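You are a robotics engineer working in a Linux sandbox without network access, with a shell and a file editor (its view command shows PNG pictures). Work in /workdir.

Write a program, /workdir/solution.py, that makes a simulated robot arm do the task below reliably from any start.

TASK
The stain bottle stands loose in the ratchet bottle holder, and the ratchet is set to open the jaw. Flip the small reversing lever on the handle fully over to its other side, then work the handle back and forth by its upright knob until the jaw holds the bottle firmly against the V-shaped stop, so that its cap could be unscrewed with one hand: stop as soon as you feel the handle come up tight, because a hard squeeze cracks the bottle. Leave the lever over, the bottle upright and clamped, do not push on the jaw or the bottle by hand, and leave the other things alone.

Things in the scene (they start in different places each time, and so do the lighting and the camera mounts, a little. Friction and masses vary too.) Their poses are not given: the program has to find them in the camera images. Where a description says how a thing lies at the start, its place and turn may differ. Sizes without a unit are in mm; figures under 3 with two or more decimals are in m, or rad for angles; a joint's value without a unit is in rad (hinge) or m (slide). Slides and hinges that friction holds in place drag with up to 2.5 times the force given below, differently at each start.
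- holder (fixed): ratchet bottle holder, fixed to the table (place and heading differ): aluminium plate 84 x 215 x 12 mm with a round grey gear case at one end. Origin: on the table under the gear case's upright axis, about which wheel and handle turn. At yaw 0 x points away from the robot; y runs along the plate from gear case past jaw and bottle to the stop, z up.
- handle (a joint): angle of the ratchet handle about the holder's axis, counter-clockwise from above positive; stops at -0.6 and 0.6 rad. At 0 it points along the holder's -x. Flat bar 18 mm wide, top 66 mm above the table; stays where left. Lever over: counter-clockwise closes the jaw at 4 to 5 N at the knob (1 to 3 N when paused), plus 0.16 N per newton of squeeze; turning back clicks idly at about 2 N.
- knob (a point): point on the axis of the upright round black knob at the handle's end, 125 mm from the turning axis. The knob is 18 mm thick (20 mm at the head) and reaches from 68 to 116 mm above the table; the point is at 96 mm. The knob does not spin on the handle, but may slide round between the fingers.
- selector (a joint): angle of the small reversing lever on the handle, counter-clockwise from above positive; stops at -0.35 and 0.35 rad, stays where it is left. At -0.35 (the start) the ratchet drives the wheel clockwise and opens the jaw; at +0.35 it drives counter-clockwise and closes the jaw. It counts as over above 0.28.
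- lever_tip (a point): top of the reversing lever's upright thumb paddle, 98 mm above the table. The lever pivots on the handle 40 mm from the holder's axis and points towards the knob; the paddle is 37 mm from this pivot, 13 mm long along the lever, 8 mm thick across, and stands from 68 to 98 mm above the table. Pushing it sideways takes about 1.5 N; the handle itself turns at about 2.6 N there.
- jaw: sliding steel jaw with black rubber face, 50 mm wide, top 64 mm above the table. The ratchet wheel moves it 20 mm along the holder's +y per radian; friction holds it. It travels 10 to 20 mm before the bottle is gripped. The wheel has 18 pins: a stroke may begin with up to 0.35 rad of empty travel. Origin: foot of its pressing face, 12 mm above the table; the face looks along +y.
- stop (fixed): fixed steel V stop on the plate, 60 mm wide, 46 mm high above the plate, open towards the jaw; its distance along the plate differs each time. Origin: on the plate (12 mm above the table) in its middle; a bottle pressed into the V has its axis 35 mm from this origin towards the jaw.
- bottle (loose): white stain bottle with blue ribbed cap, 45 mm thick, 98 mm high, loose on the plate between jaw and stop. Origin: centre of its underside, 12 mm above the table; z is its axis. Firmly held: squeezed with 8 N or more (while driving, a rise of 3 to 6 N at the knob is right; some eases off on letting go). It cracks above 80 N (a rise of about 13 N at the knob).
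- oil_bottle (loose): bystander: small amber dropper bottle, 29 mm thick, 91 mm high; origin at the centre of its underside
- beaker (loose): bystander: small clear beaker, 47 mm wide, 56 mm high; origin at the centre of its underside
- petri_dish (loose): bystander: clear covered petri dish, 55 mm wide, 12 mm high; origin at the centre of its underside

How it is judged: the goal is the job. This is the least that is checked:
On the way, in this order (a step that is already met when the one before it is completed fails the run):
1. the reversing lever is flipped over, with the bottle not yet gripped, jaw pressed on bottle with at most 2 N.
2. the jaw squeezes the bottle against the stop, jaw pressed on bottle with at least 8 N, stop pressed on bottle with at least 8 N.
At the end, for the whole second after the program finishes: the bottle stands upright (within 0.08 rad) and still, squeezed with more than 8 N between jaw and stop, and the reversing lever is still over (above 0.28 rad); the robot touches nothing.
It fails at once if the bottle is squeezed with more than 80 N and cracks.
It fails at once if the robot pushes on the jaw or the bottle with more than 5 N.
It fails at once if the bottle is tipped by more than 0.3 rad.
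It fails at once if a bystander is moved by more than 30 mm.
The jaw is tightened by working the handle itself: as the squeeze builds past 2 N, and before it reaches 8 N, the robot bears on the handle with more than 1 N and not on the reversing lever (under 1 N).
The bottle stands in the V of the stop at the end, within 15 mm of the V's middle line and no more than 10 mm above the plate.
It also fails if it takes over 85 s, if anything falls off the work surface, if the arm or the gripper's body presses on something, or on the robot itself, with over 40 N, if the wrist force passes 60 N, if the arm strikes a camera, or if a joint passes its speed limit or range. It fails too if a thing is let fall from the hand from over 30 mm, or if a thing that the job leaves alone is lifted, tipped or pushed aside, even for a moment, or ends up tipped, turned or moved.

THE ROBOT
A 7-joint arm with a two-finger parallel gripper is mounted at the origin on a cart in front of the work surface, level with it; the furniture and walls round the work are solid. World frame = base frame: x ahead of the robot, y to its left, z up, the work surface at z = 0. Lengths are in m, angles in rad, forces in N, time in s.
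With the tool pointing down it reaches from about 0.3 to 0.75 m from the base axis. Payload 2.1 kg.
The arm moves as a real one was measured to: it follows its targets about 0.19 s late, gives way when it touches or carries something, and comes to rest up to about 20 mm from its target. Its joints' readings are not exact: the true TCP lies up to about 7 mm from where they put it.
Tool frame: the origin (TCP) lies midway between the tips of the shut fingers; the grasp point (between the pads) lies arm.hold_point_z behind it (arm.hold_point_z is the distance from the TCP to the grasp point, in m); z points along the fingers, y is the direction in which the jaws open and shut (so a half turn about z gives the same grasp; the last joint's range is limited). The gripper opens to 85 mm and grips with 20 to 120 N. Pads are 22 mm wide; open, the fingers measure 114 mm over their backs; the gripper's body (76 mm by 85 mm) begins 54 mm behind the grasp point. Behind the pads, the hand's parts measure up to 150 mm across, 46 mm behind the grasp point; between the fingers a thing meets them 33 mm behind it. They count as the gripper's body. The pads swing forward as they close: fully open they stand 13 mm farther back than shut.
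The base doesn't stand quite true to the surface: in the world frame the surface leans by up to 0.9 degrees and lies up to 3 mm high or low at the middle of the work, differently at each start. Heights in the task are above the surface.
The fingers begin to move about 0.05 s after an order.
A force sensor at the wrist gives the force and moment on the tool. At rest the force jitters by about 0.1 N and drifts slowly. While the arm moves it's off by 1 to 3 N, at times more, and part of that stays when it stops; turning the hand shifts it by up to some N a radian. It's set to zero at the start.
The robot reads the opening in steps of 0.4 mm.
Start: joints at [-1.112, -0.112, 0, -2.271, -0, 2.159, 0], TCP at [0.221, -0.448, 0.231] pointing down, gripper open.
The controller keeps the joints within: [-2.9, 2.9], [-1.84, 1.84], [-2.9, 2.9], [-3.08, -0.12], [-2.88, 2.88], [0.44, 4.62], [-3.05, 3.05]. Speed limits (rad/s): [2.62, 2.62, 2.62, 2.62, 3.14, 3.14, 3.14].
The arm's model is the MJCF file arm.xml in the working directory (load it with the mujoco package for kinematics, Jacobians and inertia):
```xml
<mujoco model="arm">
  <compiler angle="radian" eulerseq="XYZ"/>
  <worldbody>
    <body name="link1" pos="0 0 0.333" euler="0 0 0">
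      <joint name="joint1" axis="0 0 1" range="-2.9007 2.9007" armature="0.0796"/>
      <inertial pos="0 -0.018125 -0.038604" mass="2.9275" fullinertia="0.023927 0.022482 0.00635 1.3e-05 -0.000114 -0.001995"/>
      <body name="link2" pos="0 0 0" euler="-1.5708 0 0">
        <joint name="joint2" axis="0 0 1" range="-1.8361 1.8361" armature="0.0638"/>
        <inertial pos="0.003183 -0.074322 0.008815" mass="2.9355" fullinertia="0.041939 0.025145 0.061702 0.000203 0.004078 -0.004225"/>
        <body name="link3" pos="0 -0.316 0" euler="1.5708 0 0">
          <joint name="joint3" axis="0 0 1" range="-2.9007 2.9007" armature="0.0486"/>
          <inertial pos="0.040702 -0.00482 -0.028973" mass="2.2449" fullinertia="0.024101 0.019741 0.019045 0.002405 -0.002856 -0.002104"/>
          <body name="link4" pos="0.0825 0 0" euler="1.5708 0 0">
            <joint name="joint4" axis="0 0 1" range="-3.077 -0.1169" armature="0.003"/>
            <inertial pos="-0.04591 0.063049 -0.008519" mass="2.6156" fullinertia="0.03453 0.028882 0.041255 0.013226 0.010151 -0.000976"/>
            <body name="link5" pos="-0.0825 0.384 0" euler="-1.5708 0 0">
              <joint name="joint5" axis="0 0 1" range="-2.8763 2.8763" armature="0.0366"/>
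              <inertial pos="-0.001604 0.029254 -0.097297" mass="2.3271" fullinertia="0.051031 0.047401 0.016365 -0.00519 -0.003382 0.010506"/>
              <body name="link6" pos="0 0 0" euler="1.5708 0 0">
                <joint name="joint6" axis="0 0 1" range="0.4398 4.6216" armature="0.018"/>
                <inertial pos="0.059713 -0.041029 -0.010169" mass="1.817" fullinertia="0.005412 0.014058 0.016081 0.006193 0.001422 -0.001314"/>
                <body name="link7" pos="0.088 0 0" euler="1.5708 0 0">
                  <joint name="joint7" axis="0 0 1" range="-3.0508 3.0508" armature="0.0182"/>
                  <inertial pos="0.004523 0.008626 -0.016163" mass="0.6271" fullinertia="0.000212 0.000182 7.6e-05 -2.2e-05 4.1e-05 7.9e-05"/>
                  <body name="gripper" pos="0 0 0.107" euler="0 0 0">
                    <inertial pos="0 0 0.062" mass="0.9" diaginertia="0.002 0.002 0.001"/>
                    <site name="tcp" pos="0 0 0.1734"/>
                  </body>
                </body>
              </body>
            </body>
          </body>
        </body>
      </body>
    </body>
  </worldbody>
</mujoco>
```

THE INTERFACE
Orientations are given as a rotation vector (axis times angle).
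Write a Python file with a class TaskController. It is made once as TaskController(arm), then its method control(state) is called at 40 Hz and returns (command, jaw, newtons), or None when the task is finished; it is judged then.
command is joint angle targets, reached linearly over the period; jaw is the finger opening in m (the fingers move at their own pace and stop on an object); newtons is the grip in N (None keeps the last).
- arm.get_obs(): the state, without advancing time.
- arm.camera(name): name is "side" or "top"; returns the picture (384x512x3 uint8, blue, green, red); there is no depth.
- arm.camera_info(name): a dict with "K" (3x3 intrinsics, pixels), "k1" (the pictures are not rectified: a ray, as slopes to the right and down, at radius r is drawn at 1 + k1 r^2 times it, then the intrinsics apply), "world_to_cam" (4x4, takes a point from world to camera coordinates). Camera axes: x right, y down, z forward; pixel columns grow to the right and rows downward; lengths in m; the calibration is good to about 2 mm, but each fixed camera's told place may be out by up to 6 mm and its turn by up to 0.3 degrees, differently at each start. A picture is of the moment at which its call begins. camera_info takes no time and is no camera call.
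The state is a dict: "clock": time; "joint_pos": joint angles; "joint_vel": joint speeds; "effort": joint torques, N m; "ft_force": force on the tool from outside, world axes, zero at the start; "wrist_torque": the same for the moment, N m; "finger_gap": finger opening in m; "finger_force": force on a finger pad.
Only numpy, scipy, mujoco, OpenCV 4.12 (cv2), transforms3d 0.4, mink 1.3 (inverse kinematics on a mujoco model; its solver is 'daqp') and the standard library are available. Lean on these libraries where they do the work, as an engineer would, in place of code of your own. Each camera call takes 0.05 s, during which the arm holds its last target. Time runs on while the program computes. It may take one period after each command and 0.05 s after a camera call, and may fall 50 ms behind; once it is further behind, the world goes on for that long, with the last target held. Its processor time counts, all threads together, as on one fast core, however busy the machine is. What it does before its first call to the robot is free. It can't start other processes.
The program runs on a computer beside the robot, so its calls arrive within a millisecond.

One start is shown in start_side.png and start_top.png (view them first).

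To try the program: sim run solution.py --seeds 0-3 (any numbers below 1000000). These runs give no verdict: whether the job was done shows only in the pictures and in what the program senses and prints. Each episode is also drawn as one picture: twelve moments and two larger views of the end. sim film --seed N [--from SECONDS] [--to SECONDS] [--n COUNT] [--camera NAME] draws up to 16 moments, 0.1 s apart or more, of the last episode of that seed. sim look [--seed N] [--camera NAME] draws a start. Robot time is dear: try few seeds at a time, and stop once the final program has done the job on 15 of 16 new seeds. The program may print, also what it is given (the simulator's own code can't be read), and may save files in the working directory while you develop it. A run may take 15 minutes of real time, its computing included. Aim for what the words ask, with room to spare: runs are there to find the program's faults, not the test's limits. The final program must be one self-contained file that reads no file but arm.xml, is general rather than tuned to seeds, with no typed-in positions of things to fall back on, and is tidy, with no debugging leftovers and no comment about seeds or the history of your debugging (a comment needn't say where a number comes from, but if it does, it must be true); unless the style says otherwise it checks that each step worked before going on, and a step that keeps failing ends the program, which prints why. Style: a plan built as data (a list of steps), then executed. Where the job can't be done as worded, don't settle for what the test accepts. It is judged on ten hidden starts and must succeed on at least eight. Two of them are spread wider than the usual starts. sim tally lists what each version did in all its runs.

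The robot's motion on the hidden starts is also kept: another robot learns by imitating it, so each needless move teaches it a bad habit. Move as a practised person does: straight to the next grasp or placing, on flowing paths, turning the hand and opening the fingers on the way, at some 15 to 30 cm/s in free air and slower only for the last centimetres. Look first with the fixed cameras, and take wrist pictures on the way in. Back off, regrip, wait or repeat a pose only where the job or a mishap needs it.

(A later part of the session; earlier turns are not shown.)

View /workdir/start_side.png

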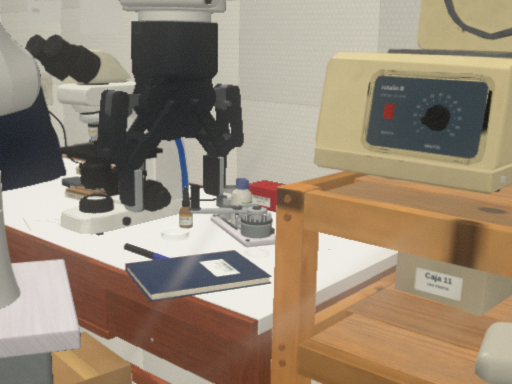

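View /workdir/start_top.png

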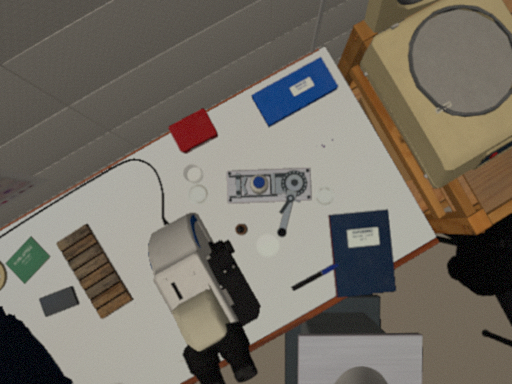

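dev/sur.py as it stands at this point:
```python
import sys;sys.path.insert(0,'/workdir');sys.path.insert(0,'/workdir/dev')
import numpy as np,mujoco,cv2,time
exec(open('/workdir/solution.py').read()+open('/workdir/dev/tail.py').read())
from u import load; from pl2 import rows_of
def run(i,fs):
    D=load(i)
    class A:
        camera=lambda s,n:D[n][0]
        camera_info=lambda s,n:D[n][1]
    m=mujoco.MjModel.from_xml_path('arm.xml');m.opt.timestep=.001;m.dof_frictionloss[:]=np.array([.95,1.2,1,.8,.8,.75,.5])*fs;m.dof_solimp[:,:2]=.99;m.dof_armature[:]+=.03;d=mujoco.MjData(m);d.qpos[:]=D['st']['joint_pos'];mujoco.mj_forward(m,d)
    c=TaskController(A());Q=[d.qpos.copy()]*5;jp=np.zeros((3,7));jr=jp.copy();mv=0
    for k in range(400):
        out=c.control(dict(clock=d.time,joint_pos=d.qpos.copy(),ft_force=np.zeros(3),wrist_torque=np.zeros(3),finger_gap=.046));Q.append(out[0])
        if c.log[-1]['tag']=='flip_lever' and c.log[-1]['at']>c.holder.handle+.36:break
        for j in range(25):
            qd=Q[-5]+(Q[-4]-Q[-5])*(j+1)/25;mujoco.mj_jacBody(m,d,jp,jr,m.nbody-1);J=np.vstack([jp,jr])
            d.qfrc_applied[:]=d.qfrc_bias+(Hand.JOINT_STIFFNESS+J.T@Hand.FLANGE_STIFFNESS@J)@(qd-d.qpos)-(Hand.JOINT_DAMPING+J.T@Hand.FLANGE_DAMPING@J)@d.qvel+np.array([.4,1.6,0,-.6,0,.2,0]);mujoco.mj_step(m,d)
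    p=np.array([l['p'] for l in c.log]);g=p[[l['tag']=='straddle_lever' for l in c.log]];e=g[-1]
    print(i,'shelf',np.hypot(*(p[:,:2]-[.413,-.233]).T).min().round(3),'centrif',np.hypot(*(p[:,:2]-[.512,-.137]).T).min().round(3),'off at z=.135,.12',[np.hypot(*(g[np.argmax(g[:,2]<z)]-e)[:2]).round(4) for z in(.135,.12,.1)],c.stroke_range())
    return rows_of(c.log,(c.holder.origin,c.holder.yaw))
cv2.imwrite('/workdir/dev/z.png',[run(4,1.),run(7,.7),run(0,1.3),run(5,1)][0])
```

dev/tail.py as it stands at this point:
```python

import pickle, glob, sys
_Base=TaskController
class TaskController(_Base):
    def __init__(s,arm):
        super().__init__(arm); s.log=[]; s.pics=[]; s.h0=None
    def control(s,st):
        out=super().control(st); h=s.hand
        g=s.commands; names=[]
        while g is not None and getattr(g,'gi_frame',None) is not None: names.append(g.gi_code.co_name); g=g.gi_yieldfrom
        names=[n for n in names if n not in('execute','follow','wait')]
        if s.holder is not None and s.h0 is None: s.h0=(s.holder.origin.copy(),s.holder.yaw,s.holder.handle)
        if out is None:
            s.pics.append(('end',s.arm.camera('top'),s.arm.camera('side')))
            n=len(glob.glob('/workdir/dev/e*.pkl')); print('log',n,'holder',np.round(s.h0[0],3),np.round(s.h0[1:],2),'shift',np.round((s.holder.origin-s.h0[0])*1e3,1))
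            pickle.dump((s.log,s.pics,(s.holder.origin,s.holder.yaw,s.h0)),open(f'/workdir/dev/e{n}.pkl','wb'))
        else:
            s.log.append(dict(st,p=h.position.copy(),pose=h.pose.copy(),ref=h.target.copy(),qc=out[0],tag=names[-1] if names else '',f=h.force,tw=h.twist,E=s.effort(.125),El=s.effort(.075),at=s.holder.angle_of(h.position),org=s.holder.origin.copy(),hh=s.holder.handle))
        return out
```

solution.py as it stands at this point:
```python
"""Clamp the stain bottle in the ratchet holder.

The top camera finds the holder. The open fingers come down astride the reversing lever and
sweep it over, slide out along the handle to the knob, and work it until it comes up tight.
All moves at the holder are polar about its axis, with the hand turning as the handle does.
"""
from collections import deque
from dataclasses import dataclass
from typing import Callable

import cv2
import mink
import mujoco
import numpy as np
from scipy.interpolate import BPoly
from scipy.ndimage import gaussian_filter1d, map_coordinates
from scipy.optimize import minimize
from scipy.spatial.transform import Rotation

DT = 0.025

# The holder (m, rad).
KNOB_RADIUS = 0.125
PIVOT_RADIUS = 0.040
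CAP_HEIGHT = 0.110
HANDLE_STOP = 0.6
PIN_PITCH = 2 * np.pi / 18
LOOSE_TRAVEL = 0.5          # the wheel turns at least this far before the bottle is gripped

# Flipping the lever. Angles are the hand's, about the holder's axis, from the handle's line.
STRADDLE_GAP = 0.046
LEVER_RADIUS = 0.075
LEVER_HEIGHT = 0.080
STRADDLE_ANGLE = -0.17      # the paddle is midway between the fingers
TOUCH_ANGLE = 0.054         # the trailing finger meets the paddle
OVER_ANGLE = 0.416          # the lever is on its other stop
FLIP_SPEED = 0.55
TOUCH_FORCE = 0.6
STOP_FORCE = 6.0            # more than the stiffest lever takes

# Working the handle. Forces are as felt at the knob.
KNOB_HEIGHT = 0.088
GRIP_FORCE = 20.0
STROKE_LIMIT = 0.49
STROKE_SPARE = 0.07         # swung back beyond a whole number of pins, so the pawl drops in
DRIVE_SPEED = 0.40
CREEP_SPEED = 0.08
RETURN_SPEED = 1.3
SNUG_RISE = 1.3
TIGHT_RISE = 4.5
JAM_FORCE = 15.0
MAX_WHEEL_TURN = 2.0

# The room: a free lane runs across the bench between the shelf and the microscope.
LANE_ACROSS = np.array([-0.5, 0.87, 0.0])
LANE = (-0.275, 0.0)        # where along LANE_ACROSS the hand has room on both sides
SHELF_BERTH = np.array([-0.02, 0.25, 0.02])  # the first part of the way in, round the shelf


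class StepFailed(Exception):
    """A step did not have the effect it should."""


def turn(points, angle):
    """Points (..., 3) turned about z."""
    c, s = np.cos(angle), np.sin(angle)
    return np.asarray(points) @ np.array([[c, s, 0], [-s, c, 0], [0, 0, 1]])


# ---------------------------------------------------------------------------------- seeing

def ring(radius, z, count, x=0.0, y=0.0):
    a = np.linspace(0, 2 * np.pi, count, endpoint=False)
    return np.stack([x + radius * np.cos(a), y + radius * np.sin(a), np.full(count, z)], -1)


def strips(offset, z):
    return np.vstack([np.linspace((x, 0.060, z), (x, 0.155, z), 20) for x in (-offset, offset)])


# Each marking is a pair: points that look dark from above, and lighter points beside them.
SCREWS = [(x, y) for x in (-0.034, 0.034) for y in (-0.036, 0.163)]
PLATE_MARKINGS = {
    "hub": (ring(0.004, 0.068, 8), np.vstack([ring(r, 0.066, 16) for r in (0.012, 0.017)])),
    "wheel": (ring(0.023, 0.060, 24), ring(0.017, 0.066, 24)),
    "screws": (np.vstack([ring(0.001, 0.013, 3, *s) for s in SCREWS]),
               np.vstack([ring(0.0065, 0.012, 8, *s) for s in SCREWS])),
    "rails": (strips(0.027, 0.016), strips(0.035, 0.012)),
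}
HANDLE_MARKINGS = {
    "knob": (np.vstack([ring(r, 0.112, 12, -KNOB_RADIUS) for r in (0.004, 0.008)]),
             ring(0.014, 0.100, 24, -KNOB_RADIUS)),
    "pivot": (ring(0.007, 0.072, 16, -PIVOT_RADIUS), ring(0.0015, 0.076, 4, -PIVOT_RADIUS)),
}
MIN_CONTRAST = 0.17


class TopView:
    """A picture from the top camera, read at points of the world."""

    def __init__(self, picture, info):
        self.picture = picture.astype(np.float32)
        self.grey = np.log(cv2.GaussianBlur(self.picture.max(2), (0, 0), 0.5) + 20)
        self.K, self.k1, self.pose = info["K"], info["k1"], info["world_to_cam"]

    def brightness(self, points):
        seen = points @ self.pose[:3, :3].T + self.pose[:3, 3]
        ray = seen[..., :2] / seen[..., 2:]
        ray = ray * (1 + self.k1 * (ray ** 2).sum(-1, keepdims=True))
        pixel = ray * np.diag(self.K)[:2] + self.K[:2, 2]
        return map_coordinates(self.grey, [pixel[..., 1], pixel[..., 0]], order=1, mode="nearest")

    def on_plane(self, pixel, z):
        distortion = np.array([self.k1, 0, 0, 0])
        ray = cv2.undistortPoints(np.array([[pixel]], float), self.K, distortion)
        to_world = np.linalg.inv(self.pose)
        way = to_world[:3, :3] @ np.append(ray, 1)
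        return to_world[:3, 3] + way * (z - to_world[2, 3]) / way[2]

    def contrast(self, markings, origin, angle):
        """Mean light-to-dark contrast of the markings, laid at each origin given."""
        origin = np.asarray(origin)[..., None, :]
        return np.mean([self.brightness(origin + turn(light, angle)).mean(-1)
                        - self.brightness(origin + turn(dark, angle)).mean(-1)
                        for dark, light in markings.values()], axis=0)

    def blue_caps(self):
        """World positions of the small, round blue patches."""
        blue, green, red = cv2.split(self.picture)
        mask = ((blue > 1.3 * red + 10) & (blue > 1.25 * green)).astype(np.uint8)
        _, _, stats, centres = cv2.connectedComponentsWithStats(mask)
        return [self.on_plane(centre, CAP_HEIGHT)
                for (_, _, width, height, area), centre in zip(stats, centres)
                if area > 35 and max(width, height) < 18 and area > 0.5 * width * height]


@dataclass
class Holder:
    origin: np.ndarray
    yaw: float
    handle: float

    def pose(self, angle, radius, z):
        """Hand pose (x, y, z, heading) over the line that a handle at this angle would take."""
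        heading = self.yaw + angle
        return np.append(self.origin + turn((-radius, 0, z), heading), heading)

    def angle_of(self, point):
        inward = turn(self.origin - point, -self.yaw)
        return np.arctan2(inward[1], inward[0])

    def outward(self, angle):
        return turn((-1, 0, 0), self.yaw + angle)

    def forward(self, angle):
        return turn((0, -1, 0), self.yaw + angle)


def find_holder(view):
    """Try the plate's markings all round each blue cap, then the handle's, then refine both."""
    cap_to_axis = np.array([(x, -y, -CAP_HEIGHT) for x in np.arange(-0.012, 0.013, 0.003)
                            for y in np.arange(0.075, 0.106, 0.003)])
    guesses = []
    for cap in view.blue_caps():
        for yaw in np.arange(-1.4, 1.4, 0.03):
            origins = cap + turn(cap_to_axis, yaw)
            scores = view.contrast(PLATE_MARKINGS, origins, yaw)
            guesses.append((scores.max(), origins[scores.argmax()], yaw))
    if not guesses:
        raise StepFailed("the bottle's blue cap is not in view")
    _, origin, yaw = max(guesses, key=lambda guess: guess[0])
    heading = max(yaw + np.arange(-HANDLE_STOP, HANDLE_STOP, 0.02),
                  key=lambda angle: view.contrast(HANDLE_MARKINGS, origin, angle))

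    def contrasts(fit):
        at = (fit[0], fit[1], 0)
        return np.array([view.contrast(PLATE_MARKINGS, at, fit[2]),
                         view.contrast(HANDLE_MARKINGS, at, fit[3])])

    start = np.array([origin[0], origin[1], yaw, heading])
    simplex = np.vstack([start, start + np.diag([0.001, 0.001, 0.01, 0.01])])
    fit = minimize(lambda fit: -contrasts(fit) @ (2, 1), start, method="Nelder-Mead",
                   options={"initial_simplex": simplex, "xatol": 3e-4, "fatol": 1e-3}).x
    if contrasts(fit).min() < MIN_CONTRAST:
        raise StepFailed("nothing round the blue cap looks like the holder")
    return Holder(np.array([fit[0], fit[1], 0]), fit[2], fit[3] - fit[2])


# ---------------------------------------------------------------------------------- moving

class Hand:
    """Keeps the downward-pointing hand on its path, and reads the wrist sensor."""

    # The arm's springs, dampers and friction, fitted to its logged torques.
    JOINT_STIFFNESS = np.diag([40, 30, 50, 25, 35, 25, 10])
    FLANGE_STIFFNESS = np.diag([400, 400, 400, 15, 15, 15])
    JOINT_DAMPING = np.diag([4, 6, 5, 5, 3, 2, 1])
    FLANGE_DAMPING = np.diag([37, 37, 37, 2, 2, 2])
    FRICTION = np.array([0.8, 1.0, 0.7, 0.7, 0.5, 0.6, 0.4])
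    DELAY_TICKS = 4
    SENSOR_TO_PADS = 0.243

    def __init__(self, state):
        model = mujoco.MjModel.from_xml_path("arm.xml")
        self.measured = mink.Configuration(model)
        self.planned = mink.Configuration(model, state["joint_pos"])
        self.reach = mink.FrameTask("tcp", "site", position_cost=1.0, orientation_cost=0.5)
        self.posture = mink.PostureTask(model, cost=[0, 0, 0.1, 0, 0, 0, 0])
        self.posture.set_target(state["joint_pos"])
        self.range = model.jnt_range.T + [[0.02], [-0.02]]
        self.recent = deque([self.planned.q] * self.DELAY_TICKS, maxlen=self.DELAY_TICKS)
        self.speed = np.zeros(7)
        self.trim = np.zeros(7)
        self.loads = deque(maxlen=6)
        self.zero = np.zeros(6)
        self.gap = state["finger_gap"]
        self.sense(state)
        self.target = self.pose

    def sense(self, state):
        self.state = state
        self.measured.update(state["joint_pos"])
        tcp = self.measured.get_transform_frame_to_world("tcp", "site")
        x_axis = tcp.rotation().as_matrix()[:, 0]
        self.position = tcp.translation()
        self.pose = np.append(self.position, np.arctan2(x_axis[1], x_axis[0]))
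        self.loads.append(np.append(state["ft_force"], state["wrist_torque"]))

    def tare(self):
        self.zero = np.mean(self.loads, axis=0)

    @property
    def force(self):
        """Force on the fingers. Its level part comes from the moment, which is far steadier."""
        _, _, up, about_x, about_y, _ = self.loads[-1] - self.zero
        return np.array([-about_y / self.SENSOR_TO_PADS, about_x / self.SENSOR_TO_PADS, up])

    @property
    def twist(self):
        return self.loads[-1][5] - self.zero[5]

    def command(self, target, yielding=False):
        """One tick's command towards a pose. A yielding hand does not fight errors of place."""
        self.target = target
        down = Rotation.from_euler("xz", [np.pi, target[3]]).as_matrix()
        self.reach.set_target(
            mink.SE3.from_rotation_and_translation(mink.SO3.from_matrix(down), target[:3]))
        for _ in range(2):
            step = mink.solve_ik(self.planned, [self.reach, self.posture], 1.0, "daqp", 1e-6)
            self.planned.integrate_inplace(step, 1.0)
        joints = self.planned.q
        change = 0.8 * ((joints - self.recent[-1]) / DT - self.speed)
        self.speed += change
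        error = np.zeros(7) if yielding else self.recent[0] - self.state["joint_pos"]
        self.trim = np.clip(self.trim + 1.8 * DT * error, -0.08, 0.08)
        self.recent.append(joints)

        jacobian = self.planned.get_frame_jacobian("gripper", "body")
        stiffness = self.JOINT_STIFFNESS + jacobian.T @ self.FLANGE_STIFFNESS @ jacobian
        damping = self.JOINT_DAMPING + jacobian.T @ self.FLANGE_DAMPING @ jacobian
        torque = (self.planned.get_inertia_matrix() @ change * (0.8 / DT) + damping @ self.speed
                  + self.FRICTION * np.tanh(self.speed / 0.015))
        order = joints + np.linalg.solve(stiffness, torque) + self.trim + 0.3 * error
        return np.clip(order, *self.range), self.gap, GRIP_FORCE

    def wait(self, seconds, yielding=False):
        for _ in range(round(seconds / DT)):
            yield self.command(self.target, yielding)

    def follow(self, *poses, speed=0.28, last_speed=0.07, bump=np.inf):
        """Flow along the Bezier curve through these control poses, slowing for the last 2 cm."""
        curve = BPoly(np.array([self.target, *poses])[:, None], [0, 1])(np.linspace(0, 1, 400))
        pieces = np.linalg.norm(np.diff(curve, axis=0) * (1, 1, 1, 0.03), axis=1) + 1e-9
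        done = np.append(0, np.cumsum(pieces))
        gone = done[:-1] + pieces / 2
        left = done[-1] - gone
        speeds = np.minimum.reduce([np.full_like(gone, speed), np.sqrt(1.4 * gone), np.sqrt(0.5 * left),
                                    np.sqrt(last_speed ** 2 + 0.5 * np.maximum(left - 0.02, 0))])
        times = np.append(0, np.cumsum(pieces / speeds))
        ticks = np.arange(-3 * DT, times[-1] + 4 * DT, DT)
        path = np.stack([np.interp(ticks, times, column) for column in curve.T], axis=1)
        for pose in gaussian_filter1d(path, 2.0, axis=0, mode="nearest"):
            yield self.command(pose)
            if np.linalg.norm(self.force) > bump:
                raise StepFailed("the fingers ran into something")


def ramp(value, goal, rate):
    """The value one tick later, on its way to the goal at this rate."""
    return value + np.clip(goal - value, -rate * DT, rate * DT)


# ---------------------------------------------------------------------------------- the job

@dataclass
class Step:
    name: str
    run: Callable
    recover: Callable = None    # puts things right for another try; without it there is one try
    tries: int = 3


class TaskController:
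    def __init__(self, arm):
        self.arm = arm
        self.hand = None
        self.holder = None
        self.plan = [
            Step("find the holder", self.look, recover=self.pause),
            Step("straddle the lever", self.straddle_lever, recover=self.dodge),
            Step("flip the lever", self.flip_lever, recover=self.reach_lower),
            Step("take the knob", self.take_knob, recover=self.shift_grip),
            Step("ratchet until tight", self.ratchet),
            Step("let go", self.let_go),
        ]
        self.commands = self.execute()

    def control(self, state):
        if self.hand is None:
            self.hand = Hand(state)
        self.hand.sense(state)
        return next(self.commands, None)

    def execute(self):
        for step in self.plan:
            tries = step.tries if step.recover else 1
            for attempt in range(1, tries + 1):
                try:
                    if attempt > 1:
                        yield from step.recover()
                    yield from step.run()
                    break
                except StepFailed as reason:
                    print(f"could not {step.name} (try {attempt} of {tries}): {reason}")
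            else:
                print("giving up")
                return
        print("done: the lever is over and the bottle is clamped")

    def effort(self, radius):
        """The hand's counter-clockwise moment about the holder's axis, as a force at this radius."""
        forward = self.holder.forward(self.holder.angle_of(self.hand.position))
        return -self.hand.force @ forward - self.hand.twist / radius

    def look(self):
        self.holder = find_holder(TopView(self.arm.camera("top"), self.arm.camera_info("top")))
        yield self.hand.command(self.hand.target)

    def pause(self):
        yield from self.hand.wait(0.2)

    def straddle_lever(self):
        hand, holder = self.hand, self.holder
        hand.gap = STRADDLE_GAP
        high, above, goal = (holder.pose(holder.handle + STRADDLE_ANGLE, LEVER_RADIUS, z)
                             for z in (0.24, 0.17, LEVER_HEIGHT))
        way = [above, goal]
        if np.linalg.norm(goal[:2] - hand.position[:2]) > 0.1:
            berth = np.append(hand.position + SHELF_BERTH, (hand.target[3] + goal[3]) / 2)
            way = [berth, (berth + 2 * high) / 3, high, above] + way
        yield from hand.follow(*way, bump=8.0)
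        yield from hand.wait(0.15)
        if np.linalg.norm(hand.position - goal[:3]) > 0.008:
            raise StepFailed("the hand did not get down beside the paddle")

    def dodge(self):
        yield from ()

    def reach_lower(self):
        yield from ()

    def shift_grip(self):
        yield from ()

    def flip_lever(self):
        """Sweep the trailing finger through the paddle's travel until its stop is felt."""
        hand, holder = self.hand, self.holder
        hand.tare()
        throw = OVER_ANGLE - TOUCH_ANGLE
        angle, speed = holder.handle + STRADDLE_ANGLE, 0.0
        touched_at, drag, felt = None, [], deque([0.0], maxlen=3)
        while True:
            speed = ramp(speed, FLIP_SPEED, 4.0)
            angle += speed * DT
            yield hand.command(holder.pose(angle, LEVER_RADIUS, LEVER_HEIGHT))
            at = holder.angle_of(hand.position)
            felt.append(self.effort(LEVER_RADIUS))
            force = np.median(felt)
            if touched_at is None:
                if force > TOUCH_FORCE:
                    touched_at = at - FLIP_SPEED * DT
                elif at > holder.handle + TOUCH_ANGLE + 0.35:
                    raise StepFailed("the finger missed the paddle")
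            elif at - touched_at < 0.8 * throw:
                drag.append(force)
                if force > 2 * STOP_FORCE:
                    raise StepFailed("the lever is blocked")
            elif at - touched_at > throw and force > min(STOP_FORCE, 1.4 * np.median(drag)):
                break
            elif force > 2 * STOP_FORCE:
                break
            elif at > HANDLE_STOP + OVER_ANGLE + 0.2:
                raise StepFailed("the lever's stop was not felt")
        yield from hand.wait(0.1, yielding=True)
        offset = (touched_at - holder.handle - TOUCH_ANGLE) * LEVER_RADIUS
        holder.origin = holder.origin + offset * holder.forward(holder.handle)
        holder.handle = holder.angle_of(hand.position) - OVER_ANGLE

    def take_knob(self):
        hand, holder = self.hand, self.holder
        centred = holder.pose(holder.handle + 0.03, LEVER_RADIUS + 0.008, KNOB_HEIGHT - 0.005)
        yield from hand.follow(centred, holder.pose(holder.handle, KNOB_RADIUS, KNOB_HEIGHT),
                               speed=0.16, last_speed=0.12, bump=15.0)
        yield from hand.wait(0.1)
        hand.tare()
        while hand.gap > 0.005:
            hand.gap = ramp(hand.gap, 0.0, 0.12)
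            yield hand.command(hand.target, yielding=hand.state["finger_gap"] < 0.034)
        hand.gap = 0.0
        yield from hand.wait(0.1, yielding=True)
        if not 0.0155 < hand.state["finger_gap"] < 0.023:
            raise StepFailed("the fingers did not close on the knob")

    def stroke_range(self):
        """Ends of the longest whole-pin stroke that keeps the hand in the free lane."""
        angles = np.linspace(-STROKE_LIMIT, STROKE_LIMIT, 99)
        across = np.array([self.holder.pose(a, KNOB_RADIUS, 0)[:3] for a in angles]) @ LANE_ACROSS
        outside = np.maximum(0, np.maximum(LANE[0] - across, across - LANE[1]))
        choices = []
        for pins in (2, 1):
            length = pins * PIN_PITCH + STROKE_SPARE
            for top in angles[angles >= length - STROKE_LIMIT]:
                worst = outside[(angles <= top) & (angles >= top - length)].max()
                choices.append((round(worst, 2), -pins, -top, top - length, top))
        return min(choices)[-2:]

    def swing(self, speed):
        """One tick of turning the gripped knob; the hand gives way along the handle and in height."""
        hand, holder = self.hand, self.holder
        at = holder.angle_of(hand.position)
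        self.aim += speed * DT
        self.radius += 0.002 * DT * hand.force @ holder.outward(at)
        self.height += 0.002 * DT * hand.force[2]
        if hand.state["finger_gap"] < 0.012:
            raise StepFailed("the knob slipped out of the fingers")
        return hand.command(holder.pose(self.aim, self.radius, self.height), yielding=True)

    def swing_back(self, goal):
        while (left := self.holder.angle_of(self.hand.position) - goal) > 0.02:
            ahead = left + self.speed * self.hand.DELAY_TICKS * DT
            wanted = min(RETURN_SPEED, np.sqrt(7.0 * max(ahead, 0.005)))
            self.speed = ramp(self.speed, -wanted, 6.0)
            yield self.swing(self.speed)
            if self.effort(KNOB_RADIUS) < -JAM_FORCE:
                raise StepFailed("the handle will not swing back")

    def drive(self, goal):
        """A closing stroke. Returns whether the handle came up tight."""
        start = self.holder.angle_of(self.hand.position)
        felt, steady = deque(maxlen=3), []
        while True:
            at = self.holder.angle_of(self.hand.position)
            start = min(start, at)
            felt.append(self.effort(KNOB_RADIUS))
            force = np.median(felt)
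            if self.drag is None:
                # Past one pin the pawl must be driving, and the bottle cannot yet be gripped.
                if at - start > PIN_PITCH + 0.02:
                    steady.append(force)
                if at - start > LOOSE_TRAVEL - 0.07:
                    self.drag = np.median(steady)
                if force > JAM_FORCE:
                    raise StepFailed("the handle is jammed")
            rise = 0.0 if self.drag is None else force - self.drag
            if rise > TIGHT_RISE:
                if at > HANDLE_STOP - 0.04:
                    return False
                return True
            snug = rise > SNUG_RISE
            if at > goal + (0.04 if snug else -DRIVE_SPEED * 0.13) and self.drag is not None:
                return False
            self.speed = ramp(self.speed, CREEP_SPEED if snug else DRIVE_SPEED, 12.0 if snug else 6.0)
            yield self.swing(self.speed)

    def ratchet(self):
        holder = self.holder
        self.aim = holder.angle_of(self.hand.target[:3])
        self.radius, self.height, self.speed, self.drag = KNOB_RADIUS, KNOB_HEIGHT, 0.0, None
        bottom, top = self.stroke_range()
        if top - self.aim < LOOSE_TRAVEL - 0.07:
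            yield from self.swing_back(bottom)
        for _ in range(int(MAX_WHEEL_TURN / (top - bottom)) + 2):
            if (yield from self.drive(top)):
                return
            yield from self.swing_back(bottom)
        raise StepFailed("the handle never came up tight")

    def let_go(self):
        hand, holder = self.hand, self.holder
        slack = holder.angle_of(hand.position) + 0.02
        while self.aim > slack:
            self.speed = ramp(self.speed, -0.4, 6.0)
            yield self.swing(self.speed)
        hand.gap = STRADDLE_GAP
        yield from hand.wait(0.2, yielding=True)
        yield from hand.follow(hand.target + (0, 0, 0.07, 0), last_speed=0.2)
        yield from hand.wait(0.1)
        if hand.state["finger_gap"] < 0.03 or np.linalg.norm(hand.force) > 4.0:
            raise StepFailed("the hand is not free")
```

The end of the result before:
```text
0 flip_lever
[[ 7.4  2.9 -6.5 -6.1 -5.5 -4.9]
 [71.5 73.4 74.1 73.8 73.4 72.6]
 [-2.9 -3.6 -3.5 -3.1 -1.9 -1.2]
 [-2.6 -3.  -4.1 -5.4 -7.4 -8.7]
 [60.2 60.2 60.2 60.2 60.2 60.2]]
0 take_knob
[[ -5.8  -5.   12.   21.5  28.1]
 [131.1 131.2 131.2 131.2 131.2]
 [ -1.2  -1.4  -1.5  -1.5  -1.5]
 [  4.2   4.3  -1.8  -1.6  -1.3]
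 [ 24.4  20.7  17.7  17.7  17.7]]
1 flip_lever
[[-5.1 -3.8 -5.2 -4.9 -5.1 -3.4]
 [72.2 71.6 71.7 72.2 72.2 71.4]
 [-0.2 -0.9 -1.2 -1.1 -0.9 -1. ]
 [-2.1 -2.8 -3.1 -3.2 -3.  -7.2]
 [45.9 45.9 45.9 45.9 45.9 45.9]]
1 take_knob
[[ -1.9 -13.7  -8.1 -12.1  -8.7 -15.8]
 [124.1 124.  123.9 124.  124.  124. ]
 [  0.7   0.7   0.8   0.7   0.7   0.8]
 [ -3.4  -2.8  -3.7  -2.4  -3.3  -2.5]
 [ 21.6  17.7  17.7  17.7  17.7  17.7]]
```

```bash
cd /workdir; cat > dev/edit1.py <<'E'
s=open('solution.py').read()
def rep(a,b):
    global s
    assert s.count(a)==1,a
    s=s.replace(a,b)
def between(a,b,new):
    global s
    i=s.index(a);j=s.index(b,i) if b else len(s);s=s[:i]+new+s[j:]
rep("""sweep it over, slide out along the handle to the knob, and work it until it comes up tight.
All moves at the holder are polar about its axis, with the hand turning as the handle does.
""","""sweep it over; where they touch it corrects the camera's estimate. They then slide out along
the handle to the knob and work it until the moment about the holder's axis rises.
""")
between("# Flipping the lever.","# Working the handle.",'''# Flipping the lever. The trailing finger bears on the paddle's outer corner, whose place is
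# given as a radius and an angle from the handle's line.
CORNER_RADIUS = 0.082
CORNER_START = -0.231
CORNER_OVER = 0.135
STRADDLE_GAP = 0.050
STRADDLE_LEAD = -0.23       # where the finger comes down, from the corner
FINGER_RADIUS = 0.080
FINGER_SLANT = 0.38         # the pad is turned past the paddle, so it meets only that corner
FINGER_HEIGHT = 0.080
FLIP_SPEED = 0.6
TOUCH_FORCE = 0.5
STOP_FORCE = 6.0            # more than the stiffest lever takes

''')
rep("STROKE_LIMIT = 0.49\n","STROKE_LIMIT = 0.48\n")
rep("DRIVE_SPEED = 0.40\n","GAUGE_SPAN = (0.38, 0.46)   # in the first stroke the pawl drives here, and the bottle is loose\nDRIVE_SPEED = 0.40\n")
rep("LOOSE_TRAVEL = 0.5          # the wheel turns at least this far before the bottle is gripped\n","")
rep('''    """A step did not have the effect it should."""
''','''    """A step did not have the effect it should."""


class Missed(StepFailed):
    """A failure that has left things as they were, so the step may be tried again."""
''')
rep('''raise StepFailed("the bottle's blue''','''raise Missed("the bottle's blue''')
rep('raise StepFailed("nothing round','raise Missed("nothing round')
rep('raise StepFailed("the fingers ran','raise Missed("the fingers ran')
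between("        x_axis = tcp","    def command",'''        self.axes = tcp.rotation().as_matrix()
        self.position = tcp.translation()
        self.loads.append(np.append(state["ft_force"], state["wrist_torque"]))

    def tare(self):
        self.zero = np.mean(self.loads, axis=0)

    @property
    def force(self):
        """Force on the fingers. Its level part comes from the moment, which is far steadier."""
        force, moment = np.split(self.loads[-1] - self.zero, 2)
        down = self.axes[:, 2]
        return np.cross(moment, down) / self.SENSOR_TO_PADS + (force @ down) * down

    @property
    def twist(self):
        """Counter-clockwise moment on the fingers about the hand's own axis."""
        return -(self.loads[-1] - self.zero)[3:] @ self.axes[:, 2]

    def give_way(self, shift):
        """Move by a small shift on top of the path."""
        jacobian = self.planned.get_frame_jacobian("tcp", "site")
        self.trim += np.linalg.pinv(jacobian) @ np.append(shift @ self.axes, np.zeros(3))

''')
rep("        self.target = self.pose\n","        self.target = np.append(self.position, np.arctan2(self.axes[1, 0], self.axes[0, 0]))\n")
between("@dataclass\nclass Step",None,'''@dataclass
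class Step:
    name: str
    run: Callable
    remedies: tuple = ()        # what to do before each further try, if the step misses


class TaskController:
    def __init__(self, arm):
        self.arm = arm
        self.hand = None
        self.holder = None
        self.aim = 0.0          # the handle angle that the hand is sent to
        self.speed = 0.0        # and its rate
        self.drag = None        # force at the knob that drives the jaw while the bottle is loose
        self.plan = [
            Step("find the holder", self.look, (self.pause, self.pause)),
            Step("straddle the lever", self.straddle_lever, (self.open_wider, self.open_wider)),
            Step("flip the lever", self.flip_lever,
                 (partial(self.straddle_again, -0.012), partial(self.straddle_again, 0.024))),
            Step("take the knob", self.take_knob,
                 (partial(self.shift_grip, 0.010), partial(self.shift_grip, -0.020))),
            Step("ratchet until tight", self.ratchet),
            Step("let go", self.let_go),
        ]
        self.commands = self.execute()

    def control(self, state):
        if self.hand is None:
            self.hand = Hand(state)
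        self.hand.sense(state)
        return next(self.commands, None)

    def execute(self):
        for step in self.plan:
            try:
                yield from self.attempt(step)
            except StepFailed as reason:
                print(f"giving up: could not {step.name}: {reason}")
                return
        print("done: the lever is over and the handle came up tight")

    @staticmethod
    def attempt(step):
        for remedy in step.remedies:
            try:
                return (yield from step.run())
            except Missed as reason:
                print(f"trying again to {step.name}: {reason}")
                yield from remedy()
        yield from step.run()

    def effort(self, radius):
        """The hand's counter-clockwise moment about the holder's axis, as a force at this radius."""
        lever_arm = self.hand.position - self.holder.origin
        force = self.hand.force * (1, 1, 0)
        return -(np.cross(lever_arm, force)[2] + self.hand.twist) / radius

    def look(self):
        self.holder = find_holder(TopView(self.arm.camera("top"), self.arm.camera_info("top")))
        self.hand.gap = STRADDLE_GAP
        yield self.hand.command(self.hand.target)

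    def pause(self):
        yield from self.hand.wait(0.2)

    def lift(self):
        yield from self.hand.follow(self.hand.target + (0, 0, 0.06, 0), last_speed=0.2)

    # -- the lever

    def finger_pose(self, angle, z=FINGER_HEIGHT):
        """Hand pose that puts the trailing finger's pad at this angle about the holder's axis."""
        holder = self.holder
        slant = FINGER_SLANT + max(holder.handle, angle - CORNER_OVER)
        pad = holder.pose(angle, FINGER_RADIUS, z)[:3]
        return np.append(pad + self.hand.gap / 2 * holder.forward(slant), holder.yaw + slant)

    def pad(self):
        """The middle of the trailing finger's pad."""
        return self.hand.position - self.hand.gap / 2 * self.hand.axes[:, 1]

    def straddle_lever(self):
        hand = self.hand
        angle = self.holder.handle + CORNER_START + STRADDLE_LEAD * hand.gap / STRADDLE_GAP
        high, above, goal = (self.finger_pose(angle, z) for z in (0.24, 0.17, FINGER_HEIGHT))
        way = [above, above, goal]
        if np.linalg.norm(goal[:2] - hand.position[:2]) > 0.1:
            berth = np.append(hand.position + SHELF_BERTH, (hand.target[3] + goal[3]) / 2)
            way = [berth, (berth + 2 * high) / 3, high] + way
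        yield from hand.follow(*way, bump=7.0)
        yield from hand.wait(0.05)
        if np.linalg.norm(hand.position - goal[:3]) > 0.010 or np.linalg.norm(hand.force) > 5.0:
            raise Missed("the fingers did not get down beside the paddle")

    def open_wider(self):
        yield from self.lift()
        self.hand.gap += 0.012

    def straddle_again(self, outward):
        yield from self.lift()
        self.holder.origin += outward * self.holder.outward(self.holder.handle) - (0, 0, 0.003)
        yield from self.straddle_lever()

    def flip_lever(self):
        """Sweep the trailing finger through the paddle's travel, until its stop is felt."""
        hand, holder = self.hand, self.holder
        hand.tare()
        throw = CORNER_OVER - CORNER_START
        angle = holder.handle + CORNER_START + STRADDLE_LEAD * hand.gap / STRADDLE_GAP
        speed, touch = 0.0, None
        felt, drags, pushes, twists = deque(maxlen=3), [], [], []
        while True:
            before = self.pad(), hand.axes[:, 0]
            speed = ramp(speed, FLIP_SPEED, 4.0)
            angle += speed * DT
            yield hand.command(self.finger_pose(angle))
            at = holder.angle_of(self.pad())
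            felt.append(self.effort(CORNER_RADIUS))
            inward, forward, _ = -hand.force @ hand.axes
            if forward > TOUCH_FORCE:
                touch = touch or before
                pushes.append(forward)
                twists.append(-hand.twist - inward * hand.gap / 2 * -1)
            elif len(pushes) < 3:
                touch, pushes, twists = None, [], []
            if touch is None:
                if at > holder.handle + CORNER_START + 0.4:
                    raise Missed("the finger passed the paddle without touching it")
                continue
            force, gone = np.median(felt), at - holder.angle_of(touch[0])
            if gone < 0.8 * throw:
                drags.append(force)
                if force > 2 * STOP_FORCE:
                    raise StepFailed("the lever is blocked")
            elif force > (min(STOP_FORCE, 1.4 * np.median(drags)) if gone > throw else STOP_FORCE + 2):
                break
            elif at > HANDLE_STOP + CORNER_OVER + 0.25:
                raise StepFailed("the lever's stop was not felt")
        yield from hand.wait(0.1, yielding=True)

        # Twist over push tells how far out on the pad the corner bore; that places the holder.
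        out = np.clip(np.dot(twists, pushes) / np.dot(pushes, pushes), -0.012, 0.012)
        expected = holder.pose(holder.handle + CORNER_START, CORNER_RADIUS, 0)[:3]
        holder.origin += (touch[0] - out * touch[1] - expected) * (1, 1, 0)
        holder.handle = holder.angle_of(self.pad() - out * hand.axes[:, 0]) - CORNER_OVER

    # -- the handle

    def take_knob(self):
        hand, holder = self.hand, self.holder
        goal = holder.pose(holder.handle, KNOB_RADIUS, KNOB_HEIGHT)
        way = [goal]
        if np.linalg.norm(goal[:3] - hand.position) > 0.03:
            way = [holder.pose(holder.handle, FINGER_RADIUS + 0.005, KNOB_HEIGHT - 0.004), goal]
        yield from hand.follow(*way, speed=0.16, last_speed=0.12, bump=15.0)
        while hand.gap > 0.005:
            hand.gap = ramp(hand.gap, 0.0, 0.12)
            yield hand.command(goal, yielding=hand.state["finger_gap"] < 0.028)
        hand.gap = 0.0
        yield from hand.wait(0.1, yielding=True)
        if not 0.0165 < hand.state["finger_gap"] < 0.023:
            raise Missed("the fingers did not close on the knob")

    def shift_grip(self, outward):
        self.hand.gap = STRADDLE_GAP
        yield from self.hand.wait(0.3)
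        self.holder.origin += outward * self.holder.outward(self.holder.handle)

    def stroke_range(self):
        """Ends of the longest whole-pin stroke that keeps the hand in the free lane."""
        angles = np.linspace(-STROKE_LIMIT, STROKE_LIMIT, 97)
        across = np.array([self.holder.pose(a, KNOB_RADIUS, 0)[:3] for a in angles]) @ LANE_ACROSS
        outside = np.maximum(0, np.maximum(LANE[0] - across, across - LANE[1]))
        choices = []
        for pins in (2, 1):
            length = max(pins * PIN_PITCH + STROKE_SPARE, GAUGE_SPAN[1] + 0.04)
            for top in angles[angles >= length - STROKE_LIMIT]:
                worst = outside[(angles <= top) & (angles >= top - length)].max()
                choices.append((round(worst, 2), -pins, -top, top - length, top))
        return min(choices)[-2:]

    def swing(self, speed, acceleration=6.0):
        """One tick of turning the gripped knob, giving way along the handle and in height."""
        hand, holder = self.hand, self.holder
        if hand.state["finger_gap"] < 0.012:
            raise StepFailed("the knob slipped out of the fingers")
        self.speed = ramp(self.speed, speed, acceleration)
        self.aim += self.speed * DT
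        forward = holder.forward(holder.handle)
        hand.give_way(0.002 * DT * (hand.force - (hand.force @ forward) * forward))
        yield hand.command(holder.pose(self.aim, KNOB_RADIUS, KNOB_HEIGHT), yielding=True)
        holder.handle = holder.angle_of(hand.position)

    def swing_back(self, goal):
        while (left := self.holder.handle - goal) > 0.02:
            ahead = max(left + self.speed * Hand.DELAY_TICKS * DT, 0.005)
            yield from self.swing(-min(RETURN_SPEED, np.sqrt(7.0 * ahead)))
            if self.speed < -0.5 and self.effort(KNOB_RADIUS) < -JAM_FORCE:
                raise StepFailed("the handle will not swing back")

    def drive(self, goal):
        """A closing stroke. Returns whether the handle came up tight."""
        start = self.holder.handle
        felt, steady = deque(maxlen=3), []
        while True:
            at = self.holder.handle
            start = min(start, at)
            felt.append(self.effort(KNOB_RADIUS))
            force = np.median(felt)
            if self.drag is None:
                if force > JAM_FORCE:
                    raise StepFailed("the handle is jammed")
                if at - start > GAUGE_SPAN[0]:
                    steady.append(force)
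                if at - start > GAUGE_SPAN[1]:
                    self.drag = np.median(steady)
                yield from self.swing(DRIVE_SPEED)
            elif force > self.drag + TIGHT_RISE:
                return at < HANDLE_STOP - 0.04      # any later, it may be the handle's own stop
            elif force > self.drag + SNUG_RISE and at < goal + 0.05:
                yield from self.swing(CREEP_SPEED, acceleration=12.0)
            elif at < goal - 0.13 * DRIVE_SPEED:
                yield from self.swing(DRIVE_SPEED)
            else:
                return False

    def ratchet(self):
        self.aim = self.holder.handle
        bottom, top = self.stroke_range()
        if top - self.aim < GAUGE_SPAN[1] + 0.03:
            yield from self.swing_back(bottom)
        for _ in range(int(MAX_WHEEL_TURN / (top - bottom)) + 2):
            if (yield from self.drive(top)):
                return
            yield from self.swing_back(bottom)
        raise StepFailed("the handle never came up tight")

    def let_go(self):
        """Ease off, so the handle is not flicked, then open and lift clear."""
        hand = self.hand
        slack = self.holder.handle + 0.03
        while self.aim > slack:
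            yield from self.swing(-0.4)
        hand.gap = STRADDLE_GAP
        yield from hand.wait(0.15, yielding=True)
        yield from self.lift()
        yield from hand.wait(0.1)
        if hand.state["finger_gap"] < 0.03 or np.linalg.norm(hand.force) > 5.0:
            raise StepFailed("the hand is not free")
''')
rep("from typing import Callable","from functools import partial\nfrom typing import Callable")
rep("twists.append(-hand.twist - inward * hand.gap / 2 * -1)","twists.append(outward * hand.gap / 2 - hand.twist)")
rep("            inward, forward, _ = -hand.force @ hand.axes\n","            outward, forward, _ = -hand.force @ hand.axes\n")
open('solution.py','w').write(s)
E
python dev/edit1.py
python - <<'E'
s=open('/workdir/dev/tail.py').read()
s=s.replace("pose=h.pose.copy(),","").replace("'follow','wait')","'follow','wait','attempt','swing')").replace("s.effort(.075)","s.effort(.082)")
s=s.replace("n=len(glob.glob('/workdir/dev/e*.pkl'));","n='%d_%d'%tuple(s.h0[0][:2]*1e3);").replace("'shift',np.round((s.holder.origin-s.h0[0])*1e3,1))","'shift',np.round((s.holder.origin-s.h0[0])*1e3,1));s.summary()")
s+='''    def summary(s):
        L=s.log;T=lambda n:[l for l in L if l['tag']==n];A=lambda X,k:np.array([l[k] for l in X])
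        fl=A(T('flip_lever'),'El');dr=T('drive')+T('let_go');w=dr+T('swing_back')
        if len(fl): print(' lever median %.1f max %.1f; handle moved %.3f'%(np.median(fl[fl>.5]) if (fl>.5).any() else 0,fl.max(),(T('take_knob') or L)[0]['hh']-s.h0[2]),end='')
        k=[l for l in T('take_knob') if .0185<l['finger_gap']<.04 and np.hypot(*l['f'][:2])>1]
        if k: print('; knob first touch at gap %.1f'%(k[0]['finger_gap']*1e3),end='')
        if s.drag: print('; drag %.1f peak rise %.1f; angles %.2f..%.2f end %.2f; |Fz|max %.1f; gap %.1f; strokes %d'%(s.drag,A(dr,'E').max()-s.drag,A(w,'at').min(),A(w,'at').max(),L[-1]['hh'],abs(A(w,'f')[:,2]).max(),A(w,'finger_gap').min()*1e3,sum(a['tag']!='drive' and b['tag']=='drive' for a,b in zip(L,L[1:]))))
'''
open('/workdir/dev/tail.py','w').write(s)
E
sed -i 's/c.holder.handle+.36/c.holder.handle+.3/' dev/sur.py; python dev/sur.py
```

```text
4 shelf 0.113 centrif 0.117 off at z=.135,.12 [np.float64(0.0011), np.float64(0.0005), np.float64(0.0006)] (np.float64(-0.28813170079773176), np.float64(0.48))
7 shelf 0.156 centrif 0.211 off at z=.135,.12 [np.float64(0.0011), np.float64(0.0004), np.float64(0.0011)] (np.float64(-0.020000000000000018), np.float64(0.48))
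0 shelf 0.125 centrif 0.148 off at z=.135,.12 [np.float64(0.0006), np.float64(0.0006), np.float64(0.0001)] (np.float64(-0.28813170079773176), np.float64(0.48))
5 shelf 0.134 centrif 0.163 off at z=.135,.12 [np.float64(0.0008), np.float64(0.0002), np.float64(0.0006)] (np.float64(-0.28813170079773176), np.float64(0.48))
```

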